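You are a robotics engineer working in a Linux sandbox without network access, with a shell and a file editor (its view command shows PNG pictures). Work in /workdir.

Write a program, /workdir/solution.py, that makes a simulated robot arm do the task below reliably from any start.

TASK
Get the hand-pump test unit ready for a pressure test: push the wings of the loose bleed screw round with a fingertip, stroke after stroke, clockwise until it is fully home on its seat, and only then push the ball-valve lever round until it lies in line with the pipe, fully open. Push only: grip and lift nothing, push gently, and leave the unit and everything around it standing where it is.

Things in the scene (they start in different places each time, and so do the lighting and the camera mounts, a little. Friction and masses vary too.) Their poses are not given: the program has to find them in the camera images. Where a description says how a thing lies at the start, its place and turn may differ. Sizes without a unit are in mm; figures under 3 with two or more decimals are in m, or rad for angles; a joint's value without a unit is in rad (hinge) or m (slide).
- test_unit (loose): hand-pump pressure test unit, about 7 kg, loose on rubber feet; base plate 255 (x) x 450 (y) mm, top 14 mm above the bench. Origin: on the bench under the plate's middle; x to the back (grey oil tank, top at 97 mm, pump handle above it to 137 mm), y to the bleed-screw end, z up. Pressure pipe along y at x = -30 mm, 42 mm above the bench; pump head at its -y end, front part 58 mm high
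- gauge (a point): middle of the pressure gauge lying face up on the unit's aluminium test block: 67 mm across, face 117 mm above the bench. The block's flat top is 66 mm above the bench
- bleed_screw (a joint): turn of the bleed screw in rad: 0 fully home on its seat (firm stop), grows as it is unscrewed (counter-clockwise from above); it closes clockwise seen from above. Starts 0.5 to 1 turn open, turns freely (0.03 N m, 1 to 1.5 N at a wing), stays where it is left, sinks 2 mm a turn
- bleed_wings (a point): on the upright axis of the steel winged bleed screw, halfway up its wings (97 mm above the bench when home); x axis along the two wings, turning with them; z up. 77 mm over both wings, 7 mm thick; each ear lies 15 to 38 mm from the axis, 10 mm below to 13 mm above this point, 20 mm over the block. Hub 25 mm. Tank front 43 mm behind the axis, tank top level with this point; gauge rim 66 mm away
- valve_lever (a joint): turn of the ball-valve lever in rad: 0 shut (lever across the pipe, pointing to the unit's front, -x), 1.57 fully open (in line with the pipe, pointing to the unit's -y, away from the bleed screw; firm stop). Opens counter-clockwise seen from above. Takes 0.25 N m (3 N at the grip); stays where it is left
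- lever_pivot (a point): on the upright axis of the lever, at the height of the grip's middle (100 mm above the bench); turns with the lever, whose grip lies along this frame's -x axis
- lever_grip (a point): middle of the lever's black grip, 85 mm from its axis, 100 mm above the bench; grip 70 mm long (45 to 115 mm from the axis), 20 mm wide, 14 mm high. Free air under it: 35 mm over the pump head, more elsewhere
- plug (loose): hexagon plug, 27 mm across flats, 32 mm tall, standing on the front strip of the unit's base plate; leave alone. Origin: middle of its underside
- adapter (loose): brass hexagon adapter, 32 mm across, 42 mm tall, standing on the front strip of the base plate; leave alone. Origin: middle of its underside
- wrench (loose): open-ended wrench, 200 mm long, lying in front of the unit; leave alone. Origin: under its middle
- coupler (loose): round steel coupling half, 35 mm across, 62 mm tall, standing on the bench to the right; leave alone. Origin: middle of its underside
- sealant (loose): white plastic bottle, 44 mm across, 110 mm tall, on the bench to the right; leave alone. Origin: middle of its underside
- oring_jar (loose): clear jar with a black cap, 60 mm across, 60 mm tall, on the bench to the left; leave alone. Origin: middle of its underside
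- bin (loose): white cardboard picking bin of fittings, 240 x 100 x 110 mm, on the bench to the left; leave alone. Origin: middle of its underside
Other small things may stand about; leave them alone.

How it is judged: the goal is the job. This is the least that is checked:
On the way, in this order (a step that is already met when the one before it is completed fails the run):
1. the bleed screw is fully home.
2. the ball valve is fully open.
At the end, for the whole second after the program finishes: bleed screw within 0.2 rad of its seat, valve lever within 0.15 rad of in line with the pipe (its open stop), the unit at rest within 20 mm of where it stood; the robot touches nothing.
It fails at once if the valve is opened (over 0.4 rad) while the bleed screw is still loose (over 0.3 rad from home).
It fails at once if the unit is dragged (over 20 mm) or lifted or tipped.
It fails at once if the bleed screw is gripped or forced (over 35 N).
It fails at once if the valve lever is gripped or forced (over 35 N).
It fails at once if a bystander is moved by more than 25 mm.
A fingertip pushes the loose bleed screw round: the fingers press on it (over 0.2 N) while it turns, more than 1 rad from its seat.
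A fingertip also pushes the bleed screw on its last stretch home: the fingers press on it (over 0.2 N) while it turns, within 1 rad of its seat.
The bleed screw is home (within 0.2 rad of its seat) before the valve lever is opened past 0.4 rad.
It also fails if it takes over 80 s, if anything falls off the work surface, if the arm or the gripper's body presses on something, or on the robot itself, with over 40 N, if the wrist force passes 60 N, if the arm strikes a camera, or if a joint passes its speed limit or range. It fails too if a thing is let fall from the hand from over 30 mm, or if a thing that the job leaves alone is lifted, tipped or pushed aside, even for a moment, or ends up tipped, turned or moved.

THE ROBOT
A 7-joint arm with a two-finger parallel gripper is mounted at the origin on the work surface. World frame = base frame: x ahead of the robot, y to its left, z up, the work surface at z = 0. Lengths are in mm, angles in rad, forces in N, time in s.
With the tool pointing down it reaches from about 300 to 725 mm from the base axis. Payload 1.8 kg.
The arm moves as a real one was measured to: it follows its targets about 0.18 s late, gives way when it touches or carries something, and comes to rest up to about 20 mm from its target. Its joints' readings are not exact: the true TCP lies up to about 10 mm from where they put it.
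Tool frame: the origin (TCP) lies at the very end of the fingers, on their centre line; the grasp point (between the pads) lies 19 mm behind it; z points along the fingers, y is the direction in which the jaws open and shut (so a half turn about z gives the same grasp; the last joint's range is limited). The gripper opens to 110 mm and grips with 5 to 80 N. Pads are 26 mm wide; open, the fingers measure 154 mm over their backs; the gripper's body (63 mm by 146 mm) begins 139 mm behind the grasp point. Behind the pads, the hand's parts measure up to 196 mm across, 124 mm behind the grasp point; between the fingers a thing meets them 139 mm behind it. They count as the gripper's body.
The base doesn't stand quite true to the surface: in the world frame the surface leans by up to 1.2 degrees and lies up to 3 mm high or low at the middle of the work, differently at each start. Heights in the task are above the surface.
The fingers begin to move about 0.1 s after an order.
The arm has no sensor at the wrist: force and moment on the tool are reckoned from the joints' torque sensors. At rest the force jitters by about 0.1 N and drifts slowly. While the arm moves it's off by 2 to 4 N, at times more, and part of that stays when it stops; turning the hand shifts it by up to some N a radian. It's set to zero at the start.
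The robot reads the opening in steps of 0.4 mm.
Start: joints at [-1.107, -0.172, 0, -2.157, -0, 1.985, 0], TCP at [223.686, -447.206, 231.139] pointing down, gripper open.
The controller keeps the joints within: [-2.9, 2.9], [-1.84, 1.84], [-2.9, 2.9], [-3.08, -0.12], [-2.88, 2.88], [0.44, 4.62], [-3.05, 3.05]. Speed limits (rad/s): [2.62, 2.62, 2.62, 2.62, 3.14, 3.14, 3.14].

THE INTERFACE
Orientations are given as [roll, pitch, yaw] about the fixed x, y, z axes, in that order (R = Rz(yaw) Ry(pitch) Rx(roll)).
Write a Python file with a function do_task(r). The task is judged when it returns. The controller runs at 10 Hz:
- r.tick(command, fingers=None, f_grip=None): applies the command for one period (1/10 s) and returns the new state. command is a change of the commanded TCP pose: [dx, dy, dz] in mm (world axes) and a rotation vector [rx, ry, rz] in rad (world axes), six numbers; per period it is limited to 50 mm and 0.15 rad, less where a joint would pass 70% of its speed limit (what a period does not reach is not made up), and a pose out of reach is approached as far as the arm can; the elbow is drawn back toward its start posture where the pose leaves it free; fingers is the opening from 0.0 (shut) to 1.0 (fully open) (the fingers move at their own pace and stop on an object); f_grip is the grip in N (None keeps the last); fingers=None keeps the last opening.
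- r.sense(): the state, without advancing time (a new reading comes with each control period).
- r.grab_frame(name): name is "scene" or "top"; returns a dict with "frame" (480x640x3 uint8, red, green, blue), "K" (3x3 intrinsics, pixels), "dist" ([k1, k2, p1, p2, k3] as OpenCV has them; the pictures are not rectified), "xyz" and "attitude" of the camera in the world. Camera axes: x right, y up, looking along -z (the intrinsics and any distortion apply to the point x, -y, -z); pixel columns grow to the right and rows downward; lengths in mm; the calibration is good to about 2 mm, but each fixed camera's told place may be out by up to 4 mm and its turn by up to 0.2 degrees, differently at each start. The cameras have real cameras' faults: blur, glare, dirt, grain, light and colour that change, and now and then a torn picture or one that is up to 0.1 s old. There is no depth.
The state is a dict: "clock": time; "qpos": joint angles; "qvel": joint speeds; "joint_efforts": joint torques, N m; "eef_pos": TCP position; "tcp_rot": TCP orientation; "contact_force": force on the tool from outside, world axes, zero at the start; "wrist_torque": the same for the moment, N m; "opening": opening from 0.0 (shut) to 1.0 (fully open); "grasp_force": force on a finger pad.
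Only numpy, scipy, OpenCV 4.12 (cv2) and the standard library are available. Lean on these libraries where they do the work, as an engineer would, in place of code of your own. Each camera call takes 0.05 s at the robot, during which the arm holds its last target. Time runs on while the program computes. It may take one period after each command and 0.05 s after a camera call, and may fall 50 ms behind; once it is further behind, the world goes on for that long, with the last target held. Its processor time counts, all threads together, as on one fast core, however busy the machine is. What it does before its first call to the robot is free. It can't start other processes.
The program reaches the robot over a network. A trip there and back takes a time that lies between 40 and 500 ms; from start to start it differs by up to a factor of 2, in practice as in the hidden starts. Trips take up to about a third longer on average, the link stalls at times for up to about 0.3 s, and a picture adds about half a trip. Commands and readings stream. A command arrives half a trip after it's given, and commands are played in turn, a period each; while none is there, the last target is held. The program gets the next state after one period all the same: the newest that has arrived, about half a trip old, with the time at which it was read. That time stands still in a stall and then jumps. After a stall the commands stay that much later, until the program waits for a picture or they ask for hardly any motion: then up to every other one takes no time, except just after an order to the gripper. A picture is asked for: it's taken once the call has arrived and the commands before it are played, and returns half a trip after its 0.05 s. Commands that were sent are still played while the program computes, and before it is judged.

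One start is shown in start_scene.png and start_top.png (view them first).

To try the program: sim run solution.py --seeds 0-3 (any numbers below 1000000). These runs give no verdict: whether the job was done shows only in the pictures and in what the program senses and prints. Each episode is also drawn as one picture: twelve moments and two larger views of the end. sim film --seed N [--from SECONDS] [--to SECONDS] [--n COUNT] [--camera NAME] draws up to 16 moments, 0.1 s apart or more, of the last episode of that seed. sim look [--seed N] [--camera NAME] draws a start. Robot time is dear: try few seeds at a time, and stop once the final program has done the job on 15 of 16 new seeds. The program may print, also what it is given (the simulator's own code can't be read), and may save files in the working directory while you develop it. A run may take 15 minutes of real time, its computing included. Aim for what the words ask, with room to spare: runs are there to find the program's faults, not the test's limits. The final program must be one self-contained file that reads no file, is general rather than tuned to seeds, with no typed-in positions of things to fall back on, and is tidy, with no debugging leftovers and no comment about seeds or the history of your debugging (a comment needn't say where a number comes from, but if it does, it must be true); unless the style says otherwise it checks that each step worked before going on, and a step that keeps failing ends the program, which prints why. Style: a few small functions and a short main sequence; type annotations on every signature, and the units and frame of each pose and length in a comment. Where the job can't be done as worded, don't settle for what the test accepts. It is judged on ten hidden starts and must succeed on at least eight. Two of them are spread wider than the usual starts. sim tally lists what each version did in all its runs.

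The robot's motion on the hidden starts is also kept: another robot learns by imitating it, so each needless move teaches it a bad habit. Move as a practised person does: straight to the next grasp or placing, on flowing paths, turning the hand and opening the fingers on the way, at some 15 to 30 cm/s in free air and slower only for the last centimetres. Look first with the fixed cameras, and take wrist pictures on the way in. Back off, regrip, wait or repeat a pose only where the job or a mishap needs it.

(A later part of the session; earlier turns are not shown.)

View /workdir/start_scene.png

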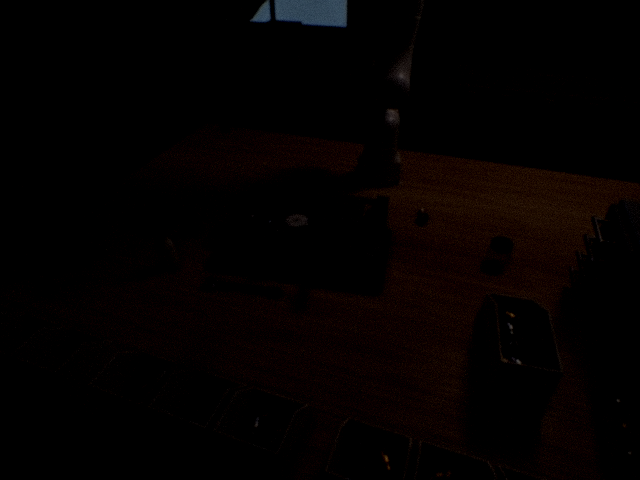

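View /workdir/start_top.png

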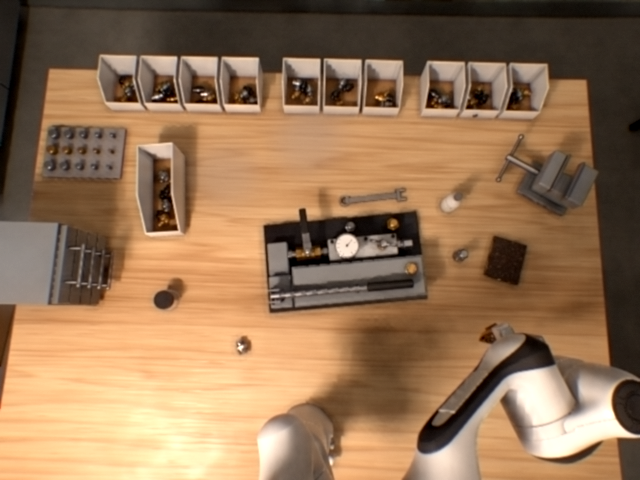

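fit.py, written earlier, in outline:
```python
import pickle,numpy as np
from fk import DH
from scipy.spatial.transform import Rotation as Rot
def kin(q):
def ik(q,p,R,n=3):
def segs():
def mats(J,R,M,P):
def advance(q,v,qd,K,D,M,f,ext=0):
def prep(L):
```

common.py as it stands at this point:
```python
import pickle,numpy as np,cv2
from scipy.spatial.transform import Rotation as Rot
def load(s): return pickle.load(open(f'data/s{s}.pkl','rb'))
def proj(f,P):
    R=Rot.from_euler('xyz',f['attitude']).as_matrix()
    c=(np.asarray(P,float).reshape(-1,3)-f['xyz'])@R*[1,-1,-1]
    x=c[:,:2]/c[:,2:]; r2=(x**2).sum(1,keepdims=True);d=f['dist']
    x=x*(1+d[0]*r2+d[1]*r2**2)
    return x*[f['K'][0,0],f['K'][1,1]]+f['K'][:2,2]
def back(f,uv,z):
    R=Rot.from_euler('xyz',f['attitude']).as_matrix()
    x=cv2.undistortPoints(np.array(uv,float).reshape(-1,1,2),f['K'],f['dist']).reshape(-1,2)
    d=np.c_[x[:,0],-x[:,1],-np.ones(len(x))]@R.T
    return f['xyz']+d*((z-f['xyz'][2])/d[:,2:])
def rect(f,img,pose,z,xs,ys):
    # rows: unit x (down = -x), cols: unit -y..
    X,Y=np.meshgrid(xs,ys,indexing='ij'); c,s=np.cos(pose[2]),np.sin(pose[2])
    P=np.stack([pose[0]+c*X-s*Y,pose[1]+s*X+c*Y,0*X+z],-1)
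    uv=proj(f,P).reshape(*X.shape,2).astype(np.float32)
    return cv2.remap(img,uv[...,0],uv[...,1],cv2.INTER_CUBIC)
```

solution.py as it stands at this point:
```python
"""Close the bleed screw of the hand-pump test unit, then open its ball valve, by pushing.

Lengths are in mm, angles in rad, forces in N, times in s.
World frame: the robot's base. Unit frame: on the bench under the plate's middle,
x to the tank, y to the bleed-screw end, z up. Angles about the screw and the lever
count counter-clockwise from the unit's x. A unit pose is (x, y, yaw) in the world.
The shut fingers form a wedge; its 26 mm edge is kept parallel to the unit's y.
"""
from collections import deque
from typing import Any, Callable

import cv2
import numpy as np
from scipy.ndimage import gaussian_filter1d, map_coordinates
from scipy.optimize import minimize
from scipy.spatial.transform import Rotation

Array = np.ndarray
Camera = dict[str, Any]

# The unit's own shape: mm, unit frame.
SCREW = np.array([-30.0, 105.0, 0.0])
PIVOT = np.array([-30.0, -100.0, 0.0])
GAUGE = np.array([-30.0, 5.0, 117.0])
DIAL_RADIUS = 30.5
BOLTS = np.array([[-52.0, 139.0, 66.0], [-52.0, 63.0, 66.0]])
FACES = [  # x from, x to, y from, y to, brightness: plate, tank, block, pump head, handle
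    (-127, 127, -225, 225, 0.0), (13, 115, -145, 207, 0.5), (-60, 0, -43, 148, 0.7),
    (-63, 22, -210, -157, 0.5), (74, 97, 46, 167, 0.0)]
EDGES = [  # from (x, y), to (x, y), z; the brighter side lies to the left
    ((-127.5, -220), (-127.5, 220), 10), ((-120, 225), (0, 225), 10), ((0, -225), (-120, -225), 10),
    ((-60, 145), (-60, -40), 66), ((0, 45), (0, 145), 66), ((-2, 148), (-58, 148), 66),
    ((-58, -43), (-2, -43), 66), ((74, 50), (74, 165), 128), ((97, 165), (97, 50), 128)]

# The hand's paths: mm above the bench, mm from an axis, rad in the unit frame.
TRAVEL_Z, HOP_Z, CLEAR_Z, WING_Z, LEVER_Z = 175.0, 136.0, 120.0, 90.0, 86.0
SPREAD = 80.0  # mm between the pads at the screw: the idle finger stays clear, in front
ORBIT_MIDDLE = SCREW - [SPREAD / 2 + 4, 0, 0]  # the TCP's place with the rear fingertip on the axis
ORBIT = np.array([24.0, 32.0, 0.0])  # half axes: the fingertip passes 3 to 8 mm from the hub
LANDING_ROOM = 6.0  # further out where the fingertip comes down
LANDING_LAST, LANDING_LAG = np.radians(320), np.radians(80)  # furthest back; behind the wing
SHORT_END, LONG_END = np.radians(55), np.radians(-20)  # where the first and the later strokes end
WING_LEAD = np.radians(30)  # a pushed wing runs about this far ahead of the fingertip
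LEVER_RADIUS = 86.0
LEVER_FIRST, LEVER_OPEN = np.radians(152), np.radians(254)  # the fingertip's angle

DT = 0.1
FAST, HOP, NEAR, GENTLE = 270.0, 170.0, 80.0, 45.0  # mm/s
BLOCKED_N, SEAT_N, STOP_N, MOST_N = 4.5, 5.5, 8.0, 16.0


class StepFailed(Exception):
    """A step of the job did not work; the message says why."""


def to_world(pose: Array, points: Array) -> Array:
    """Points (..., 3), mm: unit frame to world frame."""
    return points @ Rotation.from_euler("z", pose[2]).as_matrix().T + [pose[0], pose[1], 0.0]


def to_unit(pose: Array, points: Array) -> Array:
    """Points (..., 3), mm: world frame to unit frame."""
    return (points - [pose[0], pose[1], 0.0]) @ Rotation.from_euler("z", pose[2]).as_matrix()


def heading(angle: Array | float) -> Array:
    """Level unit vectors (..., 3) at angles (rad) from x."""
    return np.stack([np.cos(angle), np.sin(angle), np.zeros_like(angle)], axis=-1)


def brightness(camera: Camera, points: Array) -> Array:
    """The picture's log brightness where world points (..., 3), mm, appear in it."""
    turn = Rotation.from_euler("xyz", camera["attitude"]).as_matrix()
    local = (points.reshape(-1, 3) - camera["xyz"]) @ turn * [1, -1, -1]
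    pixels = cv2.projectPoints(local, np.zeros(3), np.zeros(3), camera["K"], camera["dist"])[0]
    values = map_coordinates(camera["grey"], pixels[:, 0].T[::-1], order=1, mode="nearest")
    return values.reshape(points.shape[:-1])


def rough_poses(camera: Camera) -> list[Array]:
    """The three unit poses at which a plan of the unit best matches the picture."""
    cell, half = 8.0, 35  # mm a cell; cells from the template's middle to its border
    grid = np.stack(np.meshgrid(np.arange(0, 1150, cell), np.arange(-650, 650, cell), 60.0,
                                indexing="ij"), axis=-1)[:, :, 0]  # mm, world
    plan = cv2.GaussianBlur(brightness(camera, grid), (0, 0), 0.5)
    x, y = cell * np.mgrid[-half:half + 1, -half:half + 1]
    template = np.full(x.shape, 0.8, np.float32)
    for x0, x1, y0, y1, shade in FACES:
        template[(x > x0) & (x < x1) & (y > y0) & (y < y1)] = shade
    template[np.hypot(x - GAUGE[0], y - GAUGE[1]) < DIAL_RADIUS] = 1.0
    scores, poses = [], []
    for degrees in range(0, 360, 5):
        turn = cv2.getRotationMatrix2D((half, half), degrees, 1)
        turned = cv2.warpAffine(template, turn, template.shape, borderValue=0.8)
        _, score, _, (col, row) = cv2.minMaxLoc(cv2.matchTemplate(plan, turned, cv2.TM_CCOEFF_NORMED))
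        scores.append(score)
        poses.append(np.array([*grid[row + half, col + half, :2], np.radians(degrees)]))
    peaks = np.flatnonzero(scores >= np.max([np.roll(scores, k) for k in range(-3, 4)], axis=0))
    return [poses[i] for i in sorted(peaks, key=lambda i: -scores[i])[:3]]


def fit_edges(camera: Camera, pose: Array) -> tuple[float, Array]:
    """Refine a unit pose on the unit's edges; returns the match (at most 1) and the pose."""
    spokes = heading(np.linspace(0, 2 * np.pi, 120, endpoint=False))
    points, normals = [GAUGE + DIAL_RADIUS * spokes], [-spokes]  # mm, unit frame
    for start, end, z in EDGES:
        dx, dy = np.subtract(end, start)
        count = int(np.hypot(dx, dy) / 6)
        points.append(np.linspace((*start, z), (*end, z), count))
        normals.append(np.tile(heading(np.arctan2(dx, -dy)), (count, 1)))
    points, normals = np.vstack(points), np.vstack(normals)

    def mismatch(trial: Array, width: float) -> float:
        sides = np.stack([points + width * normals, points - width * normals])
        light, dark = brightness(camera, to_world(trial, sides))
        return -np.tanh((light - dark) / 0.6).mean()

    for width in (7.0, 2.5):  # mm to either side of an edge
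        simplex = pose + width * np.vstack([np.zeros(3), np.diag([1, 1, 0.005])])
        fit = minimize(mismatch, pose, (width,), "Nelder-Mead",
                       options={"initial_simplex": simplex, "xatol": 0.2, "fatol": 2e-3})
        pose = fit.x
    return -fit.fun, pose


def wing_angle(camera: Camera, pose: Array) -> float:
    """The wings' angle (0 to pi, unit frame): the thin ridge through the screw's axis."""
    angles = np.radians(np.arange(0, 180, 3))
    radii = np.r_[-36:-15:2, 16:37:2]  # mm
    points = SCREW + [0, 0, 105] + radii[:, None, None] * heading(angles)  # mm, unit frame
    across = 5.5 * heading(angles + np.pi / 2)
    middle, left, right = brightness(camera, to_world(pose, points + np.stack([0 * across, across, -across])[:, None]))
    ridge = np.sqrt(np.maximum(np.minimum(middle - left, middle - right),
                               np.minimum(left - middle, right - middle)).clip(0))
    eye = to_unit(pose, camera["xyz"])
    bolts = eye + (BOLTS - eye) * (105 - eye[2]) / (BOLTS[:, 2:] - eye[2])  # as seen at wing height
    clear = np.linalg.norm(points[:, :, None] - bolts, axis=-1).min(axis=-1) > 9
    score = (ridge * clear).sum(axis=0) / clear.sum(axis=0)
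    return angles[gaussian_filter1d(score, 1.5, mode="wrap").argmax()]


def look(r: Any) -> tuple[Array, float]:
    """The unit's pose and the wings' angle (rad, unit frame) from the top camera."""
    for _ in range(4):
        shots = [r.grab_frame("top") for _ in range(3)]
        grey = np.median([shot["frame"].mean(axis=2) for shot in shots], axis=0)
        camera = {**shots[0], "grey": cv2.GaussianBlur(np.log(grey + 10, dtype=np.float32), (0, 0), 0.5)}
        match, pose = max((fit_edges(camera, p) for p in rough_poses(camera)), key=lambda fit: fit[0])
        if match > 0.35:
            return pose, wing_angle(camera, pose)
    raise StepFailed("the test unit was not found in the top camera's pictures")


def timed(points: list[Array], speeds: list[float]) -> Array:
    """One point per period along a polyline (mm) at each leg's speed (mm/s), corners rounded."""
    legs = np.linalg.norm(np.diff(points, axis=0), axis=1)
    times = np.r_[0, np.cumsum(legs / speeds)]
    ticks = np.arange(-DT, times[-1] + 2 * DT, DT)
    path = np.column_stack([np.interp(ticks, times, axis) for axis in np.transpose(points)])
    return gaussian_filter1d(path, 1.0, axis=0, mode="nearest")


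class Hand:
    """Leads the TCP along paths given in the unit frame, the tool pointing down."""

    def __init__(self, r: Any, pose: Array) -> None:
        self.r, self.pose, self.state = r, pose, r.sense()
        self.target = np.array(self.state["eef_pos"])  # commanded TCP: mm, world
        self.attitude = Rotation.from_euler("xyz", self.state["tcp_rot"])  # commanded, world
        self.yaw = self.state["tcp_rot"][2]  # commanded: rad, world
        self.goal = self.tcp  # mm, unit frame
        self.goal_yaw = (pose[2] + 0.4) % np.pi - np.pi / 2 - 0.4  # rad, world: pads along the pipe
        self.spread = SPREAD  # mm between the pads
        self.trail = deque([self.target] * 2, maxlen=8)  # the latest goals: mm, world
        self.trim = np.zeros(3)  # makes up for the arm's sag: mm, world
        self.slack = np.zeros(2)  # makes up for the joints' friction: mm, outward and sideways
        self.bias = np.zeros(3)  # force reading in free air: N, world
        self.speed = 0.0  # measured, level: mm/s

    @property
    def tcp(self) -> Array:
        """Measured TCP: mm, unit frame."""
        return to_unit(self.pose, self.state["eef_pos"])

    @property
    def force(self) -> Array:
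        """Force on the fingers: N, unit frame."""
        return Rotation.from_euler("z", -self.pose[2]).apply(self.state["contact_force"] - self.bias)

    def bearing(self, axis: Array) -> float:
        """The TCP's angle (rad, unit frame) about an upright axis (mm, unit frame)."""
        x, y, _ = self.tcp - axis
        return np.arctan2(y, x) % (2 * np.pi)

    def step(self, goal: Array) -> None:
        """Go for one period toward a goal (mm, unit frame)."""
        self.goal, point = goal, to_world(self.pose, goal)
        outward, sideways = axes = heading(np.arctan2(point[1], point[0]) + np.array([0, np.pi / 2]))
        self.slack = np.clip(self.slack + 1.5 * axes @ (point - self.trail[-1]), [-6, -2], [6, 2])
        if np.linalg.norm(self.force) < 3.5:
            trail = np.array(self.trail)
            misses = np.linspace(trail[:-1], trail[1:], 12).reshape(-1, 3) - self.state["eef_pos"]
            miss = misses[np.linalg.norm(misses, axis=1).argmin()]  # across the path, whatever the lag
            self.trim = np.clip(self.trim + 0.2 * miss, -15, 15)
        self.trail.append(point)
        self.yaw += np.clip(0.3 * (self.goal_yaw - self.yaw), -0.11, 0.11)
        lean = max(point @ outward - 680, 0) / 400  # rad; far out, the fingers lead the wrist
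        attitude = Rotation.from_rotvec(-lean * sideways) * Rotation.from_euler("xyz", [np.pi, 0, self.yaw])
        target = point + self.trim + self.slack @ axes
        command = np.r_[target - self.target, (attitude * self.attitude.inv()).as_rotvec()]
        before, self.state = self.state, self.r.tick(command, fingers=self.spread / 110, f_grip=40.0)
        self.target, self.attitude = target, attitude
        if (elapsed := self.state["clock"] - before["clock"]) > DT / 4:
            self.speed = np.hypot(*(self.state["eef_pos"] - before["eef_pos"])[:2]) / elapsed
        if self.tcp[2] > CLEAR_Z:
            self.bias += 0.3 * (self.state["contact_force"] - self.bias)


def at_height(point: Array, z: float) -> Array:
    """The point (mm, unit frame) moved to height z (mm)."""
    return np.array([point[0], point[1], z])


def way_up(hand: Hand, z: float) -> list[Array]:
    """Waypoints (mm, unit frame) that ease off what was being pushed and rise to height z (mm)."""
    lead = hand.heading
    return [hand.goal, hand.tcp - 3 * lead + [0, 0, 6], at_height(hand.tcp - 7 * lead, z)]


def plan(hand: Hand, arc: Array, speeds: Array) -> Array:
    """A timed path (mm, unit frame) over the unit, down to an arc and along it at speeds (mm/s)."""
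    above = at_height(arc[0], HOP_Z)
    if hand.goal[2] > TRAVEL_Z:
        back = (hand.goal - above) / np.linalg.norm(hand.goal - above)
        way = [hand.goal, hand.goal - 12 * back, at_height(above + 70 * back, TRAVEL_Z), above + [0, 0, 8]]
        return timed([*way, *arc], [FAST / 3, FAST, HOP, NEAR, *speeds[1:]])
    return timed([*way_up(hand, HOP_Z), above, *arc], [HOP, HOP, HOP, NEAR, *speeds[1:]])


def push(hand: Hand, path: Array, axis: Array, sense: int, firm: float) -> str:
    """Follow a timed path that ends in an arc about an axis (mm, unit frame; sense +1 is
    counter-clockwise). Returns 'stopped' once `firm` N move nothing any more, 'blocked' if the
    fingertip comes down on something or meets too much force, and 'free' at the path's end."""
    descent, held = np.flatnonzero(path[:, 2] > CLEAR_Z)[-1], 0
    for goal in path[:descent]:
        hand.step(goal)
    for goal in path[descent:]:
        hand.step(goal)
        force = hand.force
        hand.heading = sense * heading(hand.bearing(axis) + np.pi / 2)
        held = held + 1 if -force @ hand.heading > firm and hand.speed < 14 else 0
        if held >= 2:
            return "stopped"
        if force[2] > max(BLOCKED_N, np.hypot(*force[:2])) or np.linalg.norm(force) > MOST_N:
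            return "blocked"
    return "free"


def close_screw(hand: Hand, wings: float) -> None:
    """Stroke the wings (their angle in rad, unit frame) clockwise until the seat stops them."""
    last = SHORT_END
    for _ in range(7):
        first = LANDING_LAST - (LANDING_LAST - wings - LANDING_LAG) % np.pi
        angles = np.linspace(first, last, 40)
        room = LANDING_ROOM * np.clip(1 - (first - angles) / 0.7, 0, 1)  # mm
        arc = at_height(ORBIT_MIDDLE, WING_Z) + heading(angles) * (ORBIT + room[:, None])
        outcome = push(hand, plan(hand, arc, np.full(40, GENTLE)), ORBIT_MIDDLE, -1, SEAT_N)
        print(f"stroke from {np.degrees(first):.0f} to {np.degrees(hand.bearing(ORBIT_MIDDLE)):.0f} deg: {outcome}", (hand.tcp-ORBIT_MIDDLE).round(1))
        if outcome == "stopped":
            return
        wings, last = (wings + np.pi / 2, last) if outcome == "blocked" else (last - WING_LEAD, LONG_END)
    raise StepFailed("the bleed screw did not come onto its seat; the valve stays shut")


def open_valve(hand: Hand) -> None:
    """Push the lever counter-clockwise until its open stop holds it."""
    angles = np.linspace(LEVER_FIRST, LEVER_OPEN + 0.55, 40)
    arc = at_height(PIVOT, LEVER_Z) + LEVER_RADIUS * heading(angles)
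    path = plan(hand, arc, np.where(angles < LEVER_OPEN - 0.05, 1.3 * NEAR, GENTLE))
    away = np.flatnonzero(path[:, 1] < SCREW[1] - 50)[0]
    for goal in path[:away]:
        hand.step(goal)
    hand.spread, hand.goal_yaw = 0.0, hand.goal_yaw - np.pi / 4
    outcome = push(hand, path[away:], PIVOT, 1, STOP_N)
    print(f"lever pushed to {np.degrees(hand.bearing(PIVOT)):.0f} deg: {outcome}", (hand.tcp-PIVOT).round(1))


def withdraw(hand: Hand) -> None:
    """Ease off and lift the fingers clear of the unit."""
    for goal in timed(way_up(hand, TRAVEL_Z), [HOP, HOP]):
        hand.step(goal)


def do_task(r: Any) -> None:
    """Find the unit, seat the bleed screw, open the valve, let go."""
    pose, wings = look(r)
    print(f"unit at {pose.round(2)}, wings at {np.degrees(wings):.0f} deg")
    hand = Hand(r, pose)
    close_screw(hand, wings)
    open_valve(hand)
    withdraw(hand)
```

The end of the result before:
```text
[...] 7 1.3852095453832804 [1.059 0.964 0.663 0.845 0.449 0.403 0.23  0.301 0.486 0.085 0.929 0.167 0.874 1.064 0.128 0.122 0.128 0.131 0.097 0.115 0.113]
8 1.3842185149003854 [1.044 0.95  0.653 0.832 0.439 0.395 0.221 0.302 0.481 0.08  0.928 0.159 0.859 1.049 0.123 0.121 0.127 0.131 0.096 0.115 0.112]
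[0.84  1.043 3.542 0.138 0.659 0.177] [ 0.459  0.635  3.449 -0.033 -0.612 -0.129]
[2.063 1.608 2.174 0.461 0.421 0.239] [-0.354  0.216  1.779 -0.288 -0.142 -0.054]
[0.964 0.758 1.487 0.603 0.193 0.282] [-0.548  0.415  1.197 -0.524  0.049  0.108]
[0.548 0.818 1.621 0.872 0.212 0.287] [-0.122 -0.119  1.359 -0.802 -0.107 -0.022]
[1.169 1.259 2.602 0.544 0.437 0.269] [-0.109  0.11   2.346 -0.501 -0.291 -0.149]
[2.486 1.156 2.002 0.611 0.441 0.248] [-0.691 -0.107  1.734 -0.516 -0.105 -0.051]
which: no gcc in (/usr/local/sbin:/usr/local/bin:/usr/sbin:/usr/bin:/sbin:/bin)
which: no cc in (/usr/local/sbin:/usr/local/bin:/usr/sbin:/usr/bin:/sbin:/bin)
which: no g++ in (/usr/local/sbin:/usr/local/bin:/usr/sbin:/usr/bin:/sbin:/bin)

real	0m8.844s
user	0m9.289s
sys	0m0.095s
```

```bash
cd /workdir; cat > fake.py <<'E'
from fit import *
class Fake:
    def __init__(s,seed):
        g=np.random.default_rng(seed);s.P=np.load('arm.npy')[None].copy();s.P[0,:7]*=g.uniform(.8,1.2,7);s.delay=g.uniform(.09,.16);s.sag=g.uniform(.3,1.6)
        s.q=np.array([[-1.107,-.172,0,-2.157,0,1.985,0]]);s.v=0*s.q;s.p,s.R,_,_=kin(s.q[0]);s.QD=[s.q[0].copy()]*4;s.t=0
    def sense(s):
        p,R,J,M=kin(s.q[0]);return dict(clock=s.t,qpos=s.q[0].copy(),eef_pos=p*1e3,tcp_rot=Rot.from_matrix(R).as_euler('xyz'),contact_force=np.zeros(3),grasp_force=0.,opening=.7)
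    def tick(s,c,fingers=None,f_grip=None):
        assert np.linalg.norm(c[:3])<50 and np.linalg.norm(c[3:])<.15,c
        s.p=s.p+np.array(c[:3])/1e3;s.R=Rot.from_rotvec(c[3:]).as_matrix()@s.R;s.QD.append(ik(s.QD[-1],s.p,s.R,2))
        p,R,J,M=kin(s.q[0]);K,D,Mm=mats(J,R,M,s.P);i=len(s.QD)-2
        for n in range(10):
            t=i+n/10-s.delay*10;j=int(t);w=t-j
            s.q,s.v=advance(s.q,s.v,(s.QD[j]*(1-w)+s.QD[j+1]*w)[None],K,D,Mm,s.P[:,:7],-s.sag*J[2])
        s.t+=.1;return s.sense()
E
cat > tune.py <<'E'
import os;os.environ['OMP_NUM_THREADS']=os.environ['OPENBLAS_NUM_THREADS']='1'
from fake import *
import solution as S,sys,io,contextlib
from solution import heading,to_world
from multiprocessing import Pool
poses=pickle.load(open('poses.pkl','rb'))
class H2(S.Hand):
    def step(self,goal):
        c=self.c
        if not hasattr(self,'s'): self.s=np.zeros(7);self.pm=np.zeros(3)
        self.goal,point=goal,to_world(self.pose,goal)
        dy=np.clip(0.3*(self.goal_yaw-self.yaw),-0.11,0.11);self.yaw+=dy
        p,R,J,M=kin(self.state['qpos']);Jw=J[:3]+.3*np.cross(J[3:].T,-R[:,2]).T
        K=360*Jw.T@Jw+np.diag(.86*KQ+1)
        dq=np.linalg.pinv(J)@np.r_[(point-self.trail[-1])/1e3,0,0,dy]
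        self.s=np.clip(self.s+dq/c['w'],-1,1)
        ff=c['ff']*J@np.linalg.solve(K,np.array([1.04,.95,.65,.83,.44,.4,.22])*self.s)
        trail=np.array(self.trail)
        misses=np.linspace(trail[:-1],trail[1:],12).reshape(-1,3)-self.state['eef_pos']
        miss=misses[np.linalg.norm(misses,axis=1).argmin()]
        self.trim=np.clip(self.trim+c['ki']*miss,-15,15);self.trail.append(point)
        att=Rot.from_rotvec(ff[3:]*c['rot']*[1,1,0])*Rot.from_euler('xyz',[np.pi,0,self.yaw]);target=point+self.trim+ff[:3]*1e3+c['kp']*miss
        self.state=self.r.tick(np.r_[target-self.target,(att*self.attitude.inv()).as_rotvec()]);self.target,self.attitude=target,att
def one(a):
    sd,c=a;h=(H2 if c else S.Hand)(Fake(sd),poses[sd]);h.c=c;T=[];st=h.step
    def step(g):
        if len(T)>115: raise S.StepFailed
        st(g);T.append((h.tcp,g))
    h.step=step
    with contextlib.redirect_stdout(io.StringIO()):
        try:S.close_screw(h,(sd*1.3)%np.pi)
        except S.StepFailed:pass
    T=np.array(T);G=np.linspace(T[:-1,1],T[1:,1],10).swapaxes(0,1);e=[]
    for i in range(9,len(T)):
        t=T[i,0]
        if t[2]<103 and T[i-3:i+1,1,2].max()<93:
            g=G[i-8:i].reshape(-1,3);m=t-g[np.linalg.norm((g-t)[:,:2],axis=1).argmin()];u=(t-S.ORBIT_MIDDLE)[:2];e.append((m[:2]@u/np.linalg.norm(u),t[2]-S.WING_Z))
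    e=np.array(e);return np.r_[e[:,0].std(),e[:,0].mean(),e[:,0].min(),e[:,0].max(),e[:,1].mean(),e[:,1].min()]
if __name__=='__main__':
  with Pool(4) as P:
    for c in eval(sys.argv[1]):
        c=c and dict(zip(('ff','w','rot','kp','ki'),c))
        r=np.array(P.map(one,[(s,c) for s in range(0,24,2)]));print(c,r.mean(0).round(1),'worst',r[:,2].min().round(1),r[:,3].max().round(1),r[:,5].min().round(1),flush=True)
E
time python3 tune.py "[None,(0,.01,0,0,.05),(0,.01,0,.7,.05),(1,.01,0,0,.05),(1,.01,1,0,.05),(1,.004,1,0,.05),(1,.02,1,0,.05),(.8,.01,1,0,.05),(1,.01,1,.4,.05),(.8,.01,1,.4,.05),(.8,.004,0,.4,.05),(.8,.01,1,.7,.05)]"
```

```text
None [ 3.   1.  -5.2  7.3 -0.  -4.4] worst -7.8 9.9 -7.3
{'ff': 0, 'w': 0.01, 'rot': 0, 'kp': 0, 'ki': 0.05} [ 3.  -0.4 -5.2  6.7 -0.1 -3.5] worst -7.7 10.7 -5.2
{'ff': 0, 'w': 0.01, 'rot': 0, 'kp': 0.7, 'ki': 0.05} [ 2.6 -0.4 -4.9  5.6 -0.1 -3.4] worst -7.2 7.7 -4.9
{'ff': 1, 'w': 0.01, 'rot': 0, 'kp': 0, 'ki': 0.05} [ 2.2  0.9 -3.2  5.6 -0.8 -4.2] worst -5.1 8.5 -5.0
{'ff': 1, 'w': 0.01, 'rot': 1, 'kp': 0, 'ki': 0.05} [ 2.1  1.3 -2.4  5.9 -0.7 -3.9] worst -4.9 8.1 -4.7
{'ff': 1, 'w': 0.004, 'rot': 1, 'kp': 0, 'ki': 0.05} [ 2.2  0.9 -3.   5.7 -0.7 -3.3] worst -5.8 8.9 -4.0
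{'ff': 1, 'w': 0.02, 'rot': 1, 'kp': 0, 'ki': 0.05} [ 2.2  1.7 -2.2  6.3 -0.8 -4.6] worst -3.5 9.6 -6.2
{'ff': 0.8, 'w': 0.01, 'rot': 1, 'kp': 0, 'ki': 0.05} [ 2.1  1.  -2.6  5.9 -0.6 -3.3] worst -4.6 7.9 -4.2
{'ff': 1, 'w': 0.01, 'rot': 1, 'kp': 0.4, 'ki': 0.05} [ 1.9  1.  -2.6  5.4 -0.6 -3.8] worst -4.4 8.1 -5.1
{'ff': 0.8, 'w': 0.01, 'rot': 1, 'kp': 0.4, 'ki': 0.05} [ 1.9  0.8 -2.4  5.2 -0.5 -3.4] worst -4.1 7.9 -4.4
{'ff': 0.8, 'w': 0.004, 'rot': 0, 'kp': 0.4, 'ki': 0.05} [ 2.3  0.  -4.   5.1 -0.6 -3.3] worst -5.5 6.8 -4.2
{'ff': 0.8, 'w': 0.01, 'rot': 1, 'kp': 0.7, 'ki': 0.05} [ 1.9  0.6 -2.7  5.1 -0.5 -3.4] worst -3.9 8.1 -4.5

real	0m15.432s
user	0m59.331s
sys	0m0.161s
```

```bash
cd /workdir; python3 - <<'E'
s=open('tune.py').read()
s=s.replace("*self.s)\n","*self.s)\n        ff=ff+c['kv']*(J@np.linalg.solve(K,(34*Jw.T@Jw+np.diag(KD))@dq*10)-c['t0']*10*J@dq)\n").replace("'kp','ki')","'kp','ki','kv','t0')")
s=s.replace("    e=np.array(e);","    e=np.array(e)\n    if os.environ.get('V'): print(sd,e[:,0].round(0).astype(int),e[:,1].round(0).astype(int))\n    ")
open('tune.py','w').write(s)
E
python3 tune.py "[(.9,.005,1,0,.05,1,0.15),(.9,.005,1,0,.05,1,0.1),(.9,.005,1,0,.05,1,0.05),(.9,.002,1,0,.05,1,0.1),(.9,.01,1,0,.05,1,0.1),(.9,.005,0,0,.05,1,0.1),(.9,.005,1,.4,.05,1,0.1),(.9,.005,1,.4,.1,1,0.1),(.9,.005,1,.4,.05,.5,0.1),(.9,.005,1,.4,.05,1,0.2)]";  V=1 python3 tune.py "[(.9,.005,1,.4,.05,1,0.1)]"
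```

```text
{'ff': 0.9, 'w': 0.005, 'rot': 1, 'kp': 0, 'ki': 0.05, 'kv': 1, 't0': 0.15} [ 1.5  0.8 -2.1  3.9 -0.5 -2.7] worst -3.3 5.1 -3.5
{'ff': 0.9, 'w': 0.005, 'rot': 1, 'kp': 0, 'ki': 0.05, 'kv': 1, 't0': 0.1} [ 1.6  1.2 -1.9  4.4 -0.6 -3.4] worst -2.7 5.8 -4.1
{'ff': 0.9, 'w': 0.005, 'rot': 1, 'kp': 0, 'ki': 0.05, 'kv': 1, 't0': 0.05} [ 1.8  1.7 -1.8  5.2 -0.8 -5.3] worst -2.6 6.9 -6.9
{'ff': 0.9, 'w': 0.002, 'rot': 1, 'kp': 0, 'ki': 0.05, 'kv': 1, 't0': 0.1} [ 1.5  0.8 -1.9  3.7 -0.6 -3. ] worst -3.1 5.0 -3.6
{'ff': 0.9, 'w': 0.01, 'rot': 1, 'kp': 0, 'ki': 0.05, 'kv': 1, 't0': 0.1} [ 1.8  1.5 -2.   5.1 -0.7 -4.1] worst -3.2 7.3 -4.9
{'ff': 0.9, 'w': 0.005, 'rot': 0, 'kp': 0, 'ki': 0.05, 'kv': 1, 't0': 0.1} [ 2.   0.6 -3.1  4.6 -0.8 -3.8] worst -5.1 9.1 -4.8
{'ff': 0.9, 'w': 0.005, 'rot': 1, 'kp': 0.4, 'ki': 0.05, 'kv': 1, 't0': 0.1} [ 1.5  0.9 -1.9  3.9 -0.6 -3.6] worst -2.5 5.1 -4.8
{'ff': 0.9, 'w': 0.005, 'rot': 1, 'kp': 0.4, 'ki': 0.1, 'kv': 1, 't0': 0.1} [ 1.6  1.  -2.2  4.4 -0.4 -3.8] worst -3.3 5.4 -5.2
{'ff': 0.9, 'w': 0.005, 'rot': 1, 'kp': 0.4, 'ki': 0.05, 'kv': 0.5, 't0': 0.1} [ 1.6  0.8 -2.   4.4 -0.6 -3.3] worst -3.3 6.9 -4.1
{'ff': 0.9, 'w': 0.005, 'rot': 1, 'kp': 0.4, 'ki': 0.05, 'kv': 1, 't0': 0.2} [ 1.4  0.5 -2.   3.5 -0.3 -3. ] worst -3.4 5.1 -4.0
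{'ff': 0.9, 'w': 0.005, 'rot': 1, 'kp': 0.4, 'ki': 0.05, 'kv': 1, 't0': 0.1} [ 1.5  0.9 -1.9  3.9 -0.6 -3.6] worst -2.5 5.1 -4.8
0 [ 2  1 -1 -2 -2 -1  0  0  0  0  1  1  2  2  2  1  1  1  2  3  3  4  3  2  2  0 -2 -2 -2 -1 -1  0  1  1  1  1  1  2  3  4  3  2  2  2  2  3  3  3  2  2  1  1  1  1  1  1  2] [-1 -3 -3 -2  0  0  0  0  0 -1 -1 -1 -1 -1 -1 -1 -1 -1 -1 -1 -1 -2 -2 -2 -5 -4 -2  1  3  3  2  0 -1 -1 -1 -1  0  0  0  0  0 -1 -1 -1 -1 -1 -1 -1 -1 -1  0  1  1  1  0  0  0]
8 [ 1  1  0  0 -1 -1 -1  0  0  0  1  3  3  3  3  3  2  2  2  1  1  1  1  2  2  1 -1 -2 -1 -2 -2 -1  0  1  1  2  3  3  3  2  2  2  2  2  2  2  1  1  2  3  2  1 -1 -1 -1  0  1  2  1  1  1  0] [-2 -2 -1  0  1  1  0  0 -1 -1 -1 -1 -1 -1 -1 -1 -1  0  0  0  0  0  0  0  0  0  0  0 -1 -2 -2  0  1  1  1  1  1 -1 -2 -2 -2 -1  0  0  0  0  0 -1 -1 -1  0  0  0  0  0  0  0  0  1  1  1  1]
16 [-1  0  1  3  4  4  3  3  2  2  2  2  2  3  4  1  1  1  0  0 -1 -1 -1 -1 -1  0  0  1  2  2  2  3  3  3  2  2  2  2  3  3  2  0 -1 -1 -1 -1 -1  0  0  0 -1 -1  0] [-1 -3 -3 -2 -1  0  1  1  0  0 -1 -1 -1  0  0 -2 -2 -1  0  1  1  0  0 -1 -1 -1 -1 -1 -1 -1 -1 -1  0  0  0  0  0  0  0  0  0  0  0  0  0  0  0  0  0 -1 -2 -2 -2]
2 [ 2  2  1  0 -1 -2 -1  0  0  1  1  0 -1 -1 -1 -1  0  1  2  3  5  5  5  4  2  0 -1 -1  0  1  1  1  1  1  1  2  1  0 -1 -1  0  1  1  3  4  3  2  1  0  1  1  1  1  1] [-2 -3 -3 -1  0  1  1  0  0  0  0  0  0  0  0  0  0 -1 -1 -1 -3 -4 -3 -1  0  1  1  0  0 -1 -1 -1  0  0  0  0  0  1  1  0  0  0  0  0  0  0  0  0  0  0  0  0  0  0]
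14 [ 2  2  1  0  0 -1 -1 -1 -1 -1 -1  0  0  0  2  3  3  4  3  1  1 -1 -1  0  0  0  0  0  0  1  2  3  2  2  0  0 -1  0  0  0  1  2  3  3  3  2  1  0  0  1  2  3  3] [-3 -3 -2 -1  0  0  0 -1 -1 -2 -2 -2 -1 -1 -1 -1 -1  0  0 -1 -4 -3 -1  0  1  2  1  0 -1 -1 -1 -1  0  0  0  0 -1 -1 -1 -1 -1 -1 -1  0  0  0  1  1  1  1  0  0  0]
22 [ 0  0  0 -1 -1  0  0  0  0  1  2  2  2  1  0  0  0  1  1  2  3  4  4  4  3  1  1  0 -1 -1 -1  0  0  0  0  1  2  3  3  2  1  1  0  1  1  2  3  4  4  3  3  2  2  1  1  1  2  3  4] [ 0 -2 -2 -1  0  1  1  1  0 -1 -1 -1 -1 -1  0  0  0  0 -1 -1 -1 -1 -1  0  0 -1 -4 -3 -1  1  2  2  1  0 -1 -1 -1 -1  0  0  0  0  0 -1 -1 -1 -1 -1 -1  0  0  1  1  1  1  1  0  0  0]
4 [ 2  2  1  0 -1 -1 -1  0  0  1  1  0 -1 -2 -2 -1 -1 -1 -1  1  1  1  1  2  3  4  4  2  1 -1 -1  0  0  0  0  1  0 -1 -1 -1 -1  0  0  1  3  3  3  1  0 -1  3  2  1] [-3 -4 -3 -2  0  0  0  0 -1 -1 -1  0  1  1  0  0 -3 -4 -4 -2  0  1  1  0 -1 -1 -1 -1 -1  0  0  0  0 -1 -1  0  0  1  1  1  0  0 -1 -1  0  0  0  0  0  0 -2 -3 -3]
10 [ 1  0 -1 -1  0  0  0  0  0  0  0  1  2  2  1  0  0 -1  0  0  0  1  2  3  3  1  0 -1 -1 -1  0  0  0  0  0  0  1  2  3  3  3  2  1  0  0  1  1  1  2  2  2  1  1  0  0  0  1  2  3] [-2 -3 -3 -1  0  1  1  0  0 -1 -1 -1 -1 -1  0  0 -1 -1 -1 -1 -1 -1 -2 -1 -1 -1 -4 -3 -1  1  2  2  1  0 -1 -1 -1 -1  0  0  0  0  0 -1 -1 -1 -1 -1 -1 -1  0  0  0  1  1  0  0  0  0]
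18 [-2 -1  0  2  3  4  4  3  3  2  2  2  1  0  0  1  2  2  1  0 -1 -1 -1  0  0  1  2  2  2  3  3  3  3  3  3  3  3  4  4  3  2  0 -1 -1 -1] [-2 -3 -3 -3 -2 -1 -1 -1 -1 -1 -1 -1 -2 -2 -1  1  1  1  0  0 -1 -1 -1  0  0  0  0  0  0 -1 -2 -2 -2 -1  0  0  0  0  0  0 -1 -1  0  0  0]
6 [-2 -1  0  0  1  1  1  2  3  2  1  1 -1 -2 -2  0  2  2  3  3  4  3  2  1  0  1  1  1  2  2  2  2  3  4  4  2  1  0  0  1  1  1  1  0 -1 -1 -2 -1  0  1  2  2  1  0  0  0] [-3 -4 -3 -1  0  1  1  0  0 -1 -1 -1 -2 -3 -3 -1  0  1  1  1  0 -1 -2 -2 -1  0  0  0  0  0 -1 -1 -1  0  0  0  0  0  0  0  0  0  0  0  0  0 -2 -3 -3 -2  0  1  1  1  0 -1]
12 [-3 -2  0  2  3  3  2  1  0  0  1  2  3  2  0 -2 -2 -2 -2 -1  0  0  0 -2 -1  1  2  3  2  1  1  0  0  0  0  1  2  3  3  1 -1 -2 -2 -1 -1  0  0  0  0  0  0  0  0  0  0  1  2] [-1 -3 -3 -3 -1  0  0  0  0 -1 -1 -1 -1 -1  0  0  0  0 -1 -1  0  1  1 -1 -2 -2 -2 -1 -1 -1 -1 -1 -1 -1 -1 -1 -1 -1  0  0  0  0  0  0 -1  0  0  1  2  2  2  1  0  0  0  0  0]
20 [ 1  1  1  0  1  1  1  1  0  0  0  0  1  1  0 -1 -2 -2 -2 -1 -1  0  1  3  4  5  5  1  0 -1  0  0  1  0  0  1  1  2  2  1  0 -1 -1 -1 -1  0  0  1  3  4  4  4  3  2  1  1  2  3  3] [-2 -3 -3 -2  0  1  1  1  0 -1 -2 -2 -2 -1 -1  0  0 -1 -1 -1 -1 -2 -2 -2 -2 -1 -1 -3 -3 -2  0  1  2  1  1  0 -1 -1 -1 -1  0  0  0  0 -1 -1 -1 -1 -1 -1 -1  0  0  0  1  1  1  1  0]
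```

```bash
cd /workdir; mkdir -p old; cp solution.py old/v2.py; cp -r runs old/runs2; python3 - <<'E'
s=open('solution.py').read()
a=s.index("# The hand's paths"); b=s.index("class StepFailed")
s=s[:a]+'''# The hand's paths: mm above the bench, mm from an axis, rad in the unit frame.
TRAVEL_Z, HOP_Z, CLEAR_Z, WING_Z, LEVER_Z = 175.0, 138.0, 120.0, 90.0, 86.0
SPREAD = 80.0  # mm between the pads at the screw: the idle finger stays clear, in front
ORBIT_MIDDLE = SCREW - [SPREAD / 2 + 4, 0, 0]  # the TCP's place with the rear fingertip on the axis
ORBIT = np.array([24.0, 32.0, 0.0])  # half axes: the fingertip passes 3 to 8 mm from the hub
LANDING_ROOM = 6.0  # further out where the fingertip comes down
LANDING_LAST, LANDING_LAG = np.radians(320), np.radians(80)  # furthest back; behind the wing
SHORT_END, LONG_END = np.radians(55), np.radians(-20)  # where the first and the later strokes end
WING_LEAD = np.radians(33)  # a pushed wing runs about this far ahead of the fingertip
LEVER_RADIUS = 86.0
LEVER_FIRST, LEVER_OPEN = np.radians(148), np.radians(252)  # the fingertip's angle

FAST, HOP, NEAR, GENTLE = 270.0, 170.0, 80.0, 45.0  # mm/s
TOUCH_N, BLOCKED_N, SEAT_N, STOP_N, MOST_N = 0.2, 4.5, 5.0, 8.0, 20.0

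# The arm: links as (a mm, d mm, alpha in quarter turns), and a model fitted to its logged motion.
DT = 0.1
LINKS = [(0, 333, 0), (0, 0, -1), (0, 316, 1), (82.5, 0, 1), (-82.5, 384, -1), (0, 0, 1), (88, 0, 1)]
FRICTION = np.array([0.94, 0.86, 0.59, 0.75, 0.40, 0.36, 0.20])  # N m
JOINT_STIFFNESS = np.diag([35.0, 27.0, 44.0, 22.5, 31.0, 22.5, 9.6])  # N m/rad
JOINT_DAMPING = np.diag([4.0, 6.0, 5.0, 5.0, 3.0, 2.0, 1.0])  # N m s/rad
WRIST_STIFFNESS, WRIST_DAMPING = 360e-6, 34e-6  # N m/mm^2, N m s/mm^2, 300 mm behind the TCP
LAG = 0.18  # s
READING_ERROR = np.array([0.0, 0.0])  # mm, outward and leftward: the read TCP less the true one


'''+s[b:]
a=s.index("class Hand")
s=s[:a]+'''def jacobian(state: dict[str, Any], behind: float) -> Array:
    """Motion (mm and rad, world) per joint rad of the point `behind` mm behind the TCP."""
    turn, origin, axes, origins = np.eye(3), np.zeros(3), [], []
    for (a, d, alpha), angle in zip(LINKS, state["qpos"]):
        turn = turn @ Rotation.from_euler("XZ", [alpha * np.pi / 2, 0]).as_matrix()
        origin = origin + turn @ [a, 0, d]
        turn = turn @ Rotation.from_euler("z", angle).as_matrix()
        axes.append(turn[:, 2])
        origins.append(origin)
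    point = state["eef_pos"] - behind * axes[-1]
    return np.hstack([np.cross(axes, point - origins), axes]).T


class Hand:
    """Leads the TCP along paths given in the unit frame, the tool pointing down."""

    def __init__(self, r: Any, pose: Array) -> None:
        self.r, self.pose, self.state = r, pose, r.sense()
        self.target = np.array(self.state["eef_pos"])  # commanded TCP: mm, world
        self.attitude = Rotation.from_euler("xyz", self.state["tcp_rot"])  # commanded, world
        self.goal, self.yaw = self.tcp, self.state["tcp_rot"][2]  # mm, unit frame; rad, world
        x, y, _ = to_world(pose, PIVOT)
        least = np.arctan2(y, x) - 1.95  # rad, world: keeps the last joint within its range
        self.goal_yaw = least + (pose[2] + np.pi / 2 - least) % np.pi  # pads parallel to the pipe
        self.spread = SPREAD  # mm between the pads
        self.trail = deque([self.target] * 2, maxlen=8)  # the latest goals: mm, world
        self.trim = np.zeros(3)  # makes up for the arm's sag: mm, world
        self.sliding = np.zeros(7)  # which way each joint runs, -1 to 1
        self.bias = np.zeros(3)  # force reading in free air: N, world
        self.speed = 0.0  # measured, level: mm/s
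        self.touched: Array | None = None  # where a finger last pressed on something: mm, unit frame

    @property
    def tcp(self) -> Array:
        """Measured TCP: mm, unit frame."""
        point = self.state["eef_pos"]
        return to_unit(self.pose, point - READING_ERROR @ level_axes(point))

    @property
    def force(self) -> Array:
        """Force on the fingers: N, unit frame."""
        return Rotation.from_euler("z", -self.pose[2]).apply(self.state["contact_force"] - self.bias)

    def drag(self, motion: Array) -> Array:
        """The lead (mm and rad, world) that evens out the joints' friction and damping for one
        period's motion (mm and rad, world), so that the TCP lags alike in every direction."""
        tip, wrist = jacobian(self.state, 0.0), jacobian(self.state, 300.0)[:3]
        scale = np.repeat([1e-3, 1.0], 3)
        turns = np.linalg.pinv(tip * scale[:, None]) @ (motion * scale)
        self.sliding = np.clip(self.sliding + turns / 0.004, -1, 1)
        torques = FRICTION * self.sliding + (JOINT_DAMPING + WRIST_DAMPING * wrist.T @ wrist) @ turns / DT
        stiffness = JOINT_STIFFNESS + WRIST_STIFFNESS * wrist.T @ wrist
        return (tip @ np.linalg.solve(stiffness, torques) - motion * LAG / DT) * [1, 1, 1, 1, 1, 0]

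    def step(self, goal: Array) -> None:
        """Go for one period toward a goal (mm, unit frame)."""
        self.goal, point = goal, to_world(self.pose, goal)
        outward, leftward = axes = level_axes(point)
        point = point + READING_ERROR @ axes
        turn = np.clip(0.35 * (self.goal_yaw - self.yaw), -TURN_RATE * DT, TURN_RATE * DT)
        lead = self.drag(np.r_[point - self.trail[-1], 0, 0, turn])
        self.trail.append(point)
        self.yaw += turn
        lean = max(point @ outward - 680, 0) / 400  # rad; far out, the fingers lead the wrist
        attitude = Rotation.from_rotvec(lead[3:] - lean * leftward) * Rotation.from_euler("xyz", [np.pi, 0, self.yaw])
        target = point + self.trim + lead[:3]
        command = np.r_[target - self.target, (attitude * self.attitude.inv()).as_rotvec()]
        before, self.state = self.state, self.r.tick(command, fingers=self.spread / 110, f_grip=40.0)
        self.target, self.attitude = target, attitude
        if self.state["clock"] - before["clock"] > DT / 4:
            self.learn(before)

    def learn(self, before: dict[str, Any]) -> None:
        """Update speed, trim, force bias and touch from a fresh reading and the one before it."""
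        point = self.state["eef_pos"]  # mm, world
        self.speed = np.hypot(*(point - before["eef_pos"])[:2]) / (self.state["clock"] - before["clock"])
        if self.state["grasp_force"] > TOUCH_N:
            self.touched = self.tcp
        elif self.tcp[2] > CLEAR_Z:
            self.bias += 0.3 * (self.state["contact_force"] - self.bias)
        if self.state["grasp_force"] < 1.2:
            trail = np.array(self.trail)
            misses = np.linspace(trail[:-1], trail[1:], 12).reshape(-1, 3) - point
            across = misses[np.linalg.norm(misses, axis=1).argmin()]  # off the path, whatever the lag
            self.trim = np.clip(self.trim + np.array([0.05, 0.05, 0.1]) * across, -12, 12)


def level_axes(point: Array) -> Array:
    """Outward from the robot's base and leftward at a point (mm, world): two unit vectors."""
    return heading(np.arctan2(point[1], point[0]) + np.array([0, np.pi / 2]))


def bearing(point: Array, axis: Array) -> float:
    """A point's angle (0 to 2 pi) about an upright axis; both in mm, unit frame."""
    return np.arctan2(point[1] - axis[1], point[0] - axis[0]) % (2 * np.pi)


def at_height(point: Array, z: float) -> Array:
    """The point (mm, unit frame) moved to height z (mm)."""
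    return np.array([point[0], point[1], z])


def plan(hand: Hand, arc: Array, speeds: Array) -> Array:
    """A timed path (mm, unit frame) over the unit, down to an arc and along it at speeds (mm/s)."""
    start, above = hand.goal, at_height(arc[0], HOP_Z)
    if start[2] < TRAVEL_Z:
        return timed([start, at_height(start, HOP_Z), above, *arc], [HOP, HOP, NEAR, *speeds[1:]])
    distance = np.linalg.norm(start - above)
    back = (start - above) / distance
    fast = min(FAST, distance * TURN_RATE / (abs(hand.goal_yaw - hand.yaw) + 0.01))  # time to turn
    way = [start, start - 12 * back, at_height(above + 70 * back, TRAVEL_Z), above + [0, 0, 6]]
    return timed([*way, *arc], [fast / 3, fast, HOP, NEAR, *speeds[1:]])


def push(hand: Hand, path: Array, axis: Array, sense: int, firm: float) -> tuple[str, float]:
    """Follow a timed path that ends in an arc about an axis (mm, unit frame; sense +1 is
    counter-clockwise), waiting whenever more than `firm` N resist. Returns the TCP's last angle
    (rad) after the outcome: 'stopped' if that force moves nothing, 'blocked' if the fingertip
    comes down on something or meets too much force, 'free' at the path's end."""
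    index, held = np.flatnonzero(path[:, 2] > CLEAR_Z)[-1], 0
    for goal in path[:index]:
        hand.step(goal)
    hand.touched = None
    while index < len(path):
        hand.step(path[index])
        angle, force = bearing(hand.tcp, axis), hand.force
        ahead = sense * heading(angle + np.pi / 2)
        resisted = -force @ ahead > firm and hand.state["grasp_force"] > firm / 3
        held = held + 1 if resisted and hand.speed < 12 else 0
        index += not resisted
        blocked = force[2] > max(BLOCKED_N, np.hypot(*force[:2])) or np.linalg.norm(force) > MOST_N
        if blocked or held >= 3:
            for goal in np.linspace(hand.goal, hand.tcp - 3 * ahead, 3)[1:]:
                hand.step(goal)
            return "blocked" if blocked else "stopped", angle
    return "free", angle


def close_screw(hand: Hand, wings: float) -> None:
    """Stroke the wings (their angle in rad, unit frame) clockwise until the seat stops them."""
    last = SHORT_END
    for _ in range(7):
        first = LANDING_LAST - (LANDING_LAST - wings - LANDING_LAG) % np.pi
        angles = np.linspace(first, last, 40)
        room = LANDING_ROOM * np.clip(1 - (first - angles) / 0.7, 0, 1)  # mm
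        arc = at_height(ORBIT_MIDDLE, WING_Z) + heading(angles) * (ORBIT + room[:, None])
        path = plan(hand, arc, np.full(len(arc), GENTLE))
        outcome, angle = push(hand, np.vstack([path, path[-1]]), ORBIT_MIDDLE, -1, SEAT_N)
        print(f"screw: stroke from {np.degrees(first):.0f} to {np.degrees(angle):.0f} deg, {outcome}")
        if outcome == "stopped" and abs(np.sin(angle - WING_LEAD)) < 0.55:  # seated wings lie along x
            return
        if outcome == "free" and hand.touched is not None:
            wings, last = bearing(hand.touched, ORBIT_MIDDLE) - WING_LEAD, LONG_END
        else:
            wings += np.pi / 2
    raise StepFailed("the bleed screw did not come onto its seat; the valve stays shut")


def open_valve(hand: Hand) -> None:
    """Push the lever counter-clockwise with the shut fingers until its open stop holds it."""
    first, firm = LEVER_FIRST, STOP_N
    for attempt in range(3):
        angles = np.linspace(first, LEVER_OPEN + 0.55, 40)
        arc = at_height(PIVOT, LEVER_Z) + LEVER_RADIUS * heading(angles)
        path = plan(hand, arc, np.where(angles < LEVER_OPEN - 0.05, 1.3 * NEAR, GENTLE))
        if attempt == 0:
            while hand.tcp[2] < CLEAR_Z - 8 and path[0, 1] > GAUGE[1]:
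                hand.step(path[0])
                path = path[1:]
            hand.spread, hand.goal_yaw = 0.0, hand.goal_yaw - np.pi / 4  # one finger's back leads
        outcome, angle = push(hand, path, PIVOT, 1, firm)
        print(f"lever: pushed from {np.degrees(first):.0f} to {np.degrees(angle):.0f} deg, {outcome}")
        if outcome == "stopped" and abs(angle - LEVER_OPEN) < 0.2:
            return
        first, firm = (LEVER_FIRST if outcome == "free" else angle - 0.3), firm + 3
    raise StepFailed("the valve lever did not reach its open stop")


def withdraw(hand: Hand) -> None:
    """Lift the fingers clear of the unit."""
    for goal in timed([hand.goal, at_height(hand.goal, TRAVEL_Z)], [HOP]):
        hand.step(goal)


def do_task(r: Any) -> None:
    """Find the unit, seat the bleed screw, open the valve, lift clear."""
    hand = None
    try:
        pose, wings = look(r)
        print(f"unit at ({pose[0]:.0f}, {pose[1]:.0f}) mm, yaw {pose[2]:.2f}, wings at {np.degrees(wings):.0f} deg")
        hand = Hand(r, pose)
        close_screw(hand, wings)
        open_valve(hand)
    except StepFailed as reason:
        print(f"stopped: {reason}")
    if hand is not None:
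        withdraw(hand)
'''
s=s.replace("TOUCH_N, BLOCKED_N,","TURN_RATE = 1.15  # rad/s\nTOUCH_N, BLOCKED_N,").replace('Rotation.from_euler("XZ", [alpha * np.pi / 2, 0])','Rotation.from_euler("x", alpha * np.pi / 2)')
open('solution.py','w').write(s)
t=open('tune.py').read().replace("    h.step=step","    h.step=step;h.learn0=h.learn\n    def learn(b): h.learn0(b);h.touched=h.tcp\n    h.learn=learn")
open('tune.py','w').write(t)
E
python3 tune.py "[None]"
cat > tw.py <<'E'
import solution as S,numpy as np,pickle,cv2,glob
from solution import *
from common import load
lab={0:120,1:171,2:30,3:128,4:50,5:18,6:83,7:97,8:88,9:30,10:127,11:40,12:50,13:31,14:20,15:144,16:108,17:155,18:104,19:125,20:30,21:45,22:106,23:137}
poses=pickle.load(open('poses.pkl','rb'))
def cam(sh): return {**sh[0],'grey':cv2.GaussianBlur(np.log(np.median([x['frame'].mean(2) for x in sh],0)+10,dtype=np.float32),(0,0),.5)}
D=[(s,cam(load(s)['top']),poses[s],lab[s]) for s in range(24)]
for f in glob.glob('old/runs2/s*'):
    d=pickle.load(open(f,'rb'));D.append((f[-6:-4],cam(d['end']),d['pose'],0))
def wa(camera,pose,r0,w,nut,bolt,z,al):
    angles = np.radians(np.arange(0, 180, 3));radii=np.arange(r0,37,2);radii=np.r_[-radii,radii]
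    points = SCREW + [0, 0, z] + radii[:, None, None] * heading(angles)
    across = w * heading(angles + np.pi / 2)
    middle, left, right = brightness(camera, to_world(pose, points + np.stack([0 * across, across, -across])[:, None]))
    ridge = np.sqrt(np.maximum(np.minimum(middle - left, middle - right),np.minimum(left - middle, right - middle)).clip(0))
    ridge=ridge+al*np.sqrt(abs(2*middle-left-right))
    eye = to_unit(pose, camera["xyz"]);B=np.vstack([BOLTS,[-30,105,72]])
    bolts = eye + (B - eye) * (z - eye[2]) / (B[:, 2:] - eye[2])
    clear = (np.linalg.norm(points[:, :, None] - bolts, axis=-1)>[bolt,bolt,nut]).all(-1)
    s = gaussian_filter1d((ridge * clear).sum(axis=0) / clear.sum(axis=0),1.5,mode='wrap')
    return angles,s
import itertools
out=[]
for c in itertools.product((16,20),(4.5,5.5,7),(0,20),(9,13),(103,107),(0,.5)):
    e=[];m=[]
    for s,ca,p,l in D:
        a,sc=wa(ca,p,*c);err=abs((np.degrees(a)-l+90)%180-90);e.append(err[sc.argmax()]);m.append((sc[err<15].max()-sc[err>30].max())/np.ptp(sc))
    out.append((np.sort(m)[:4].mean(),c,np.sort(e)[-3:].round(),[D[i][0] for i in np.argsort(m)[:3]],np.sort(m)[:3].round(2)))
for o in sorted(out,key=lambda o:-o[0])[:10]:print(o)
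E
python3 tw.py
```

```text
None [ 2.1 -0.1 -4.7  3.7 -0.1 -2.4] worst -8.9 5.6 -3.7
(np.float64(0.3800439595108541), (16, 4.5, 0, 13, 103, 0.5), array([ 8., 14., 18.]), [20, 21, 9], array([0.35, 0.36, 0.4 ]))
(np.float64(0.37717541830381196), (16, 4.5, 0, 9, 103, 0.5), array([ 7.,  8., 11.]), [20, 21, 11], array([0.36, 0.36, 0.39]))
(np.float64(0.3368407908527141), (16, 5.5, 0, 13, 103, 0.5), array([ 8., 11., 18.]), [0, 20, 18], array([0.32, 0.33, 0.35]))
(np.float64(0.32714865108086183), (16, 5.5, 0, 9, 103, 0.5), array([ 8.,  8., 11.]), [11, 20, 9], array([0.22, 0.34, 0.36]))
(np.float64(0.3082911307426269), (20, 4.5, 0, 13, 103, 0.5), array([ 8., 11., 15.]), [18, 20, 12], array([0.16, 0.31, 0.38]))
(np.float64(0.29900613082616556), (16, 4.5, 0, 13, 107, 0.5), array([11., 12., 15.]), [21, 20, 9], array([0.12, 0.34, 0.35]))
(np.float64(0.2708277475769088), (20, 4.5, 0, 9, 103, 0.5), array([ 8., 11., 15.]), [20, 11, 18], array([0.22, 0.25, 0.25]))
(np.float64(0.2575682693481661), (20, 4.5, 0, 13, 107, 0.5), array([15., 15., 15.]), [21, 18, 20], array([0.19, 0.19, 0.29]))
(np.float64(0.2535444673285312), (16, 5.5, 0, 13, 107, 0.5), array([11., 12., 15.]), [21, 18, 20], array([0.15, 0.26, 0.28]))
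(np.float64(0.253195547028262), (16, 4.5, 0, 9, 107, 0.5), array([ 9., 11., 12.]), [21, 11, 20], array([0.12, 0.23, 0.31]))
```

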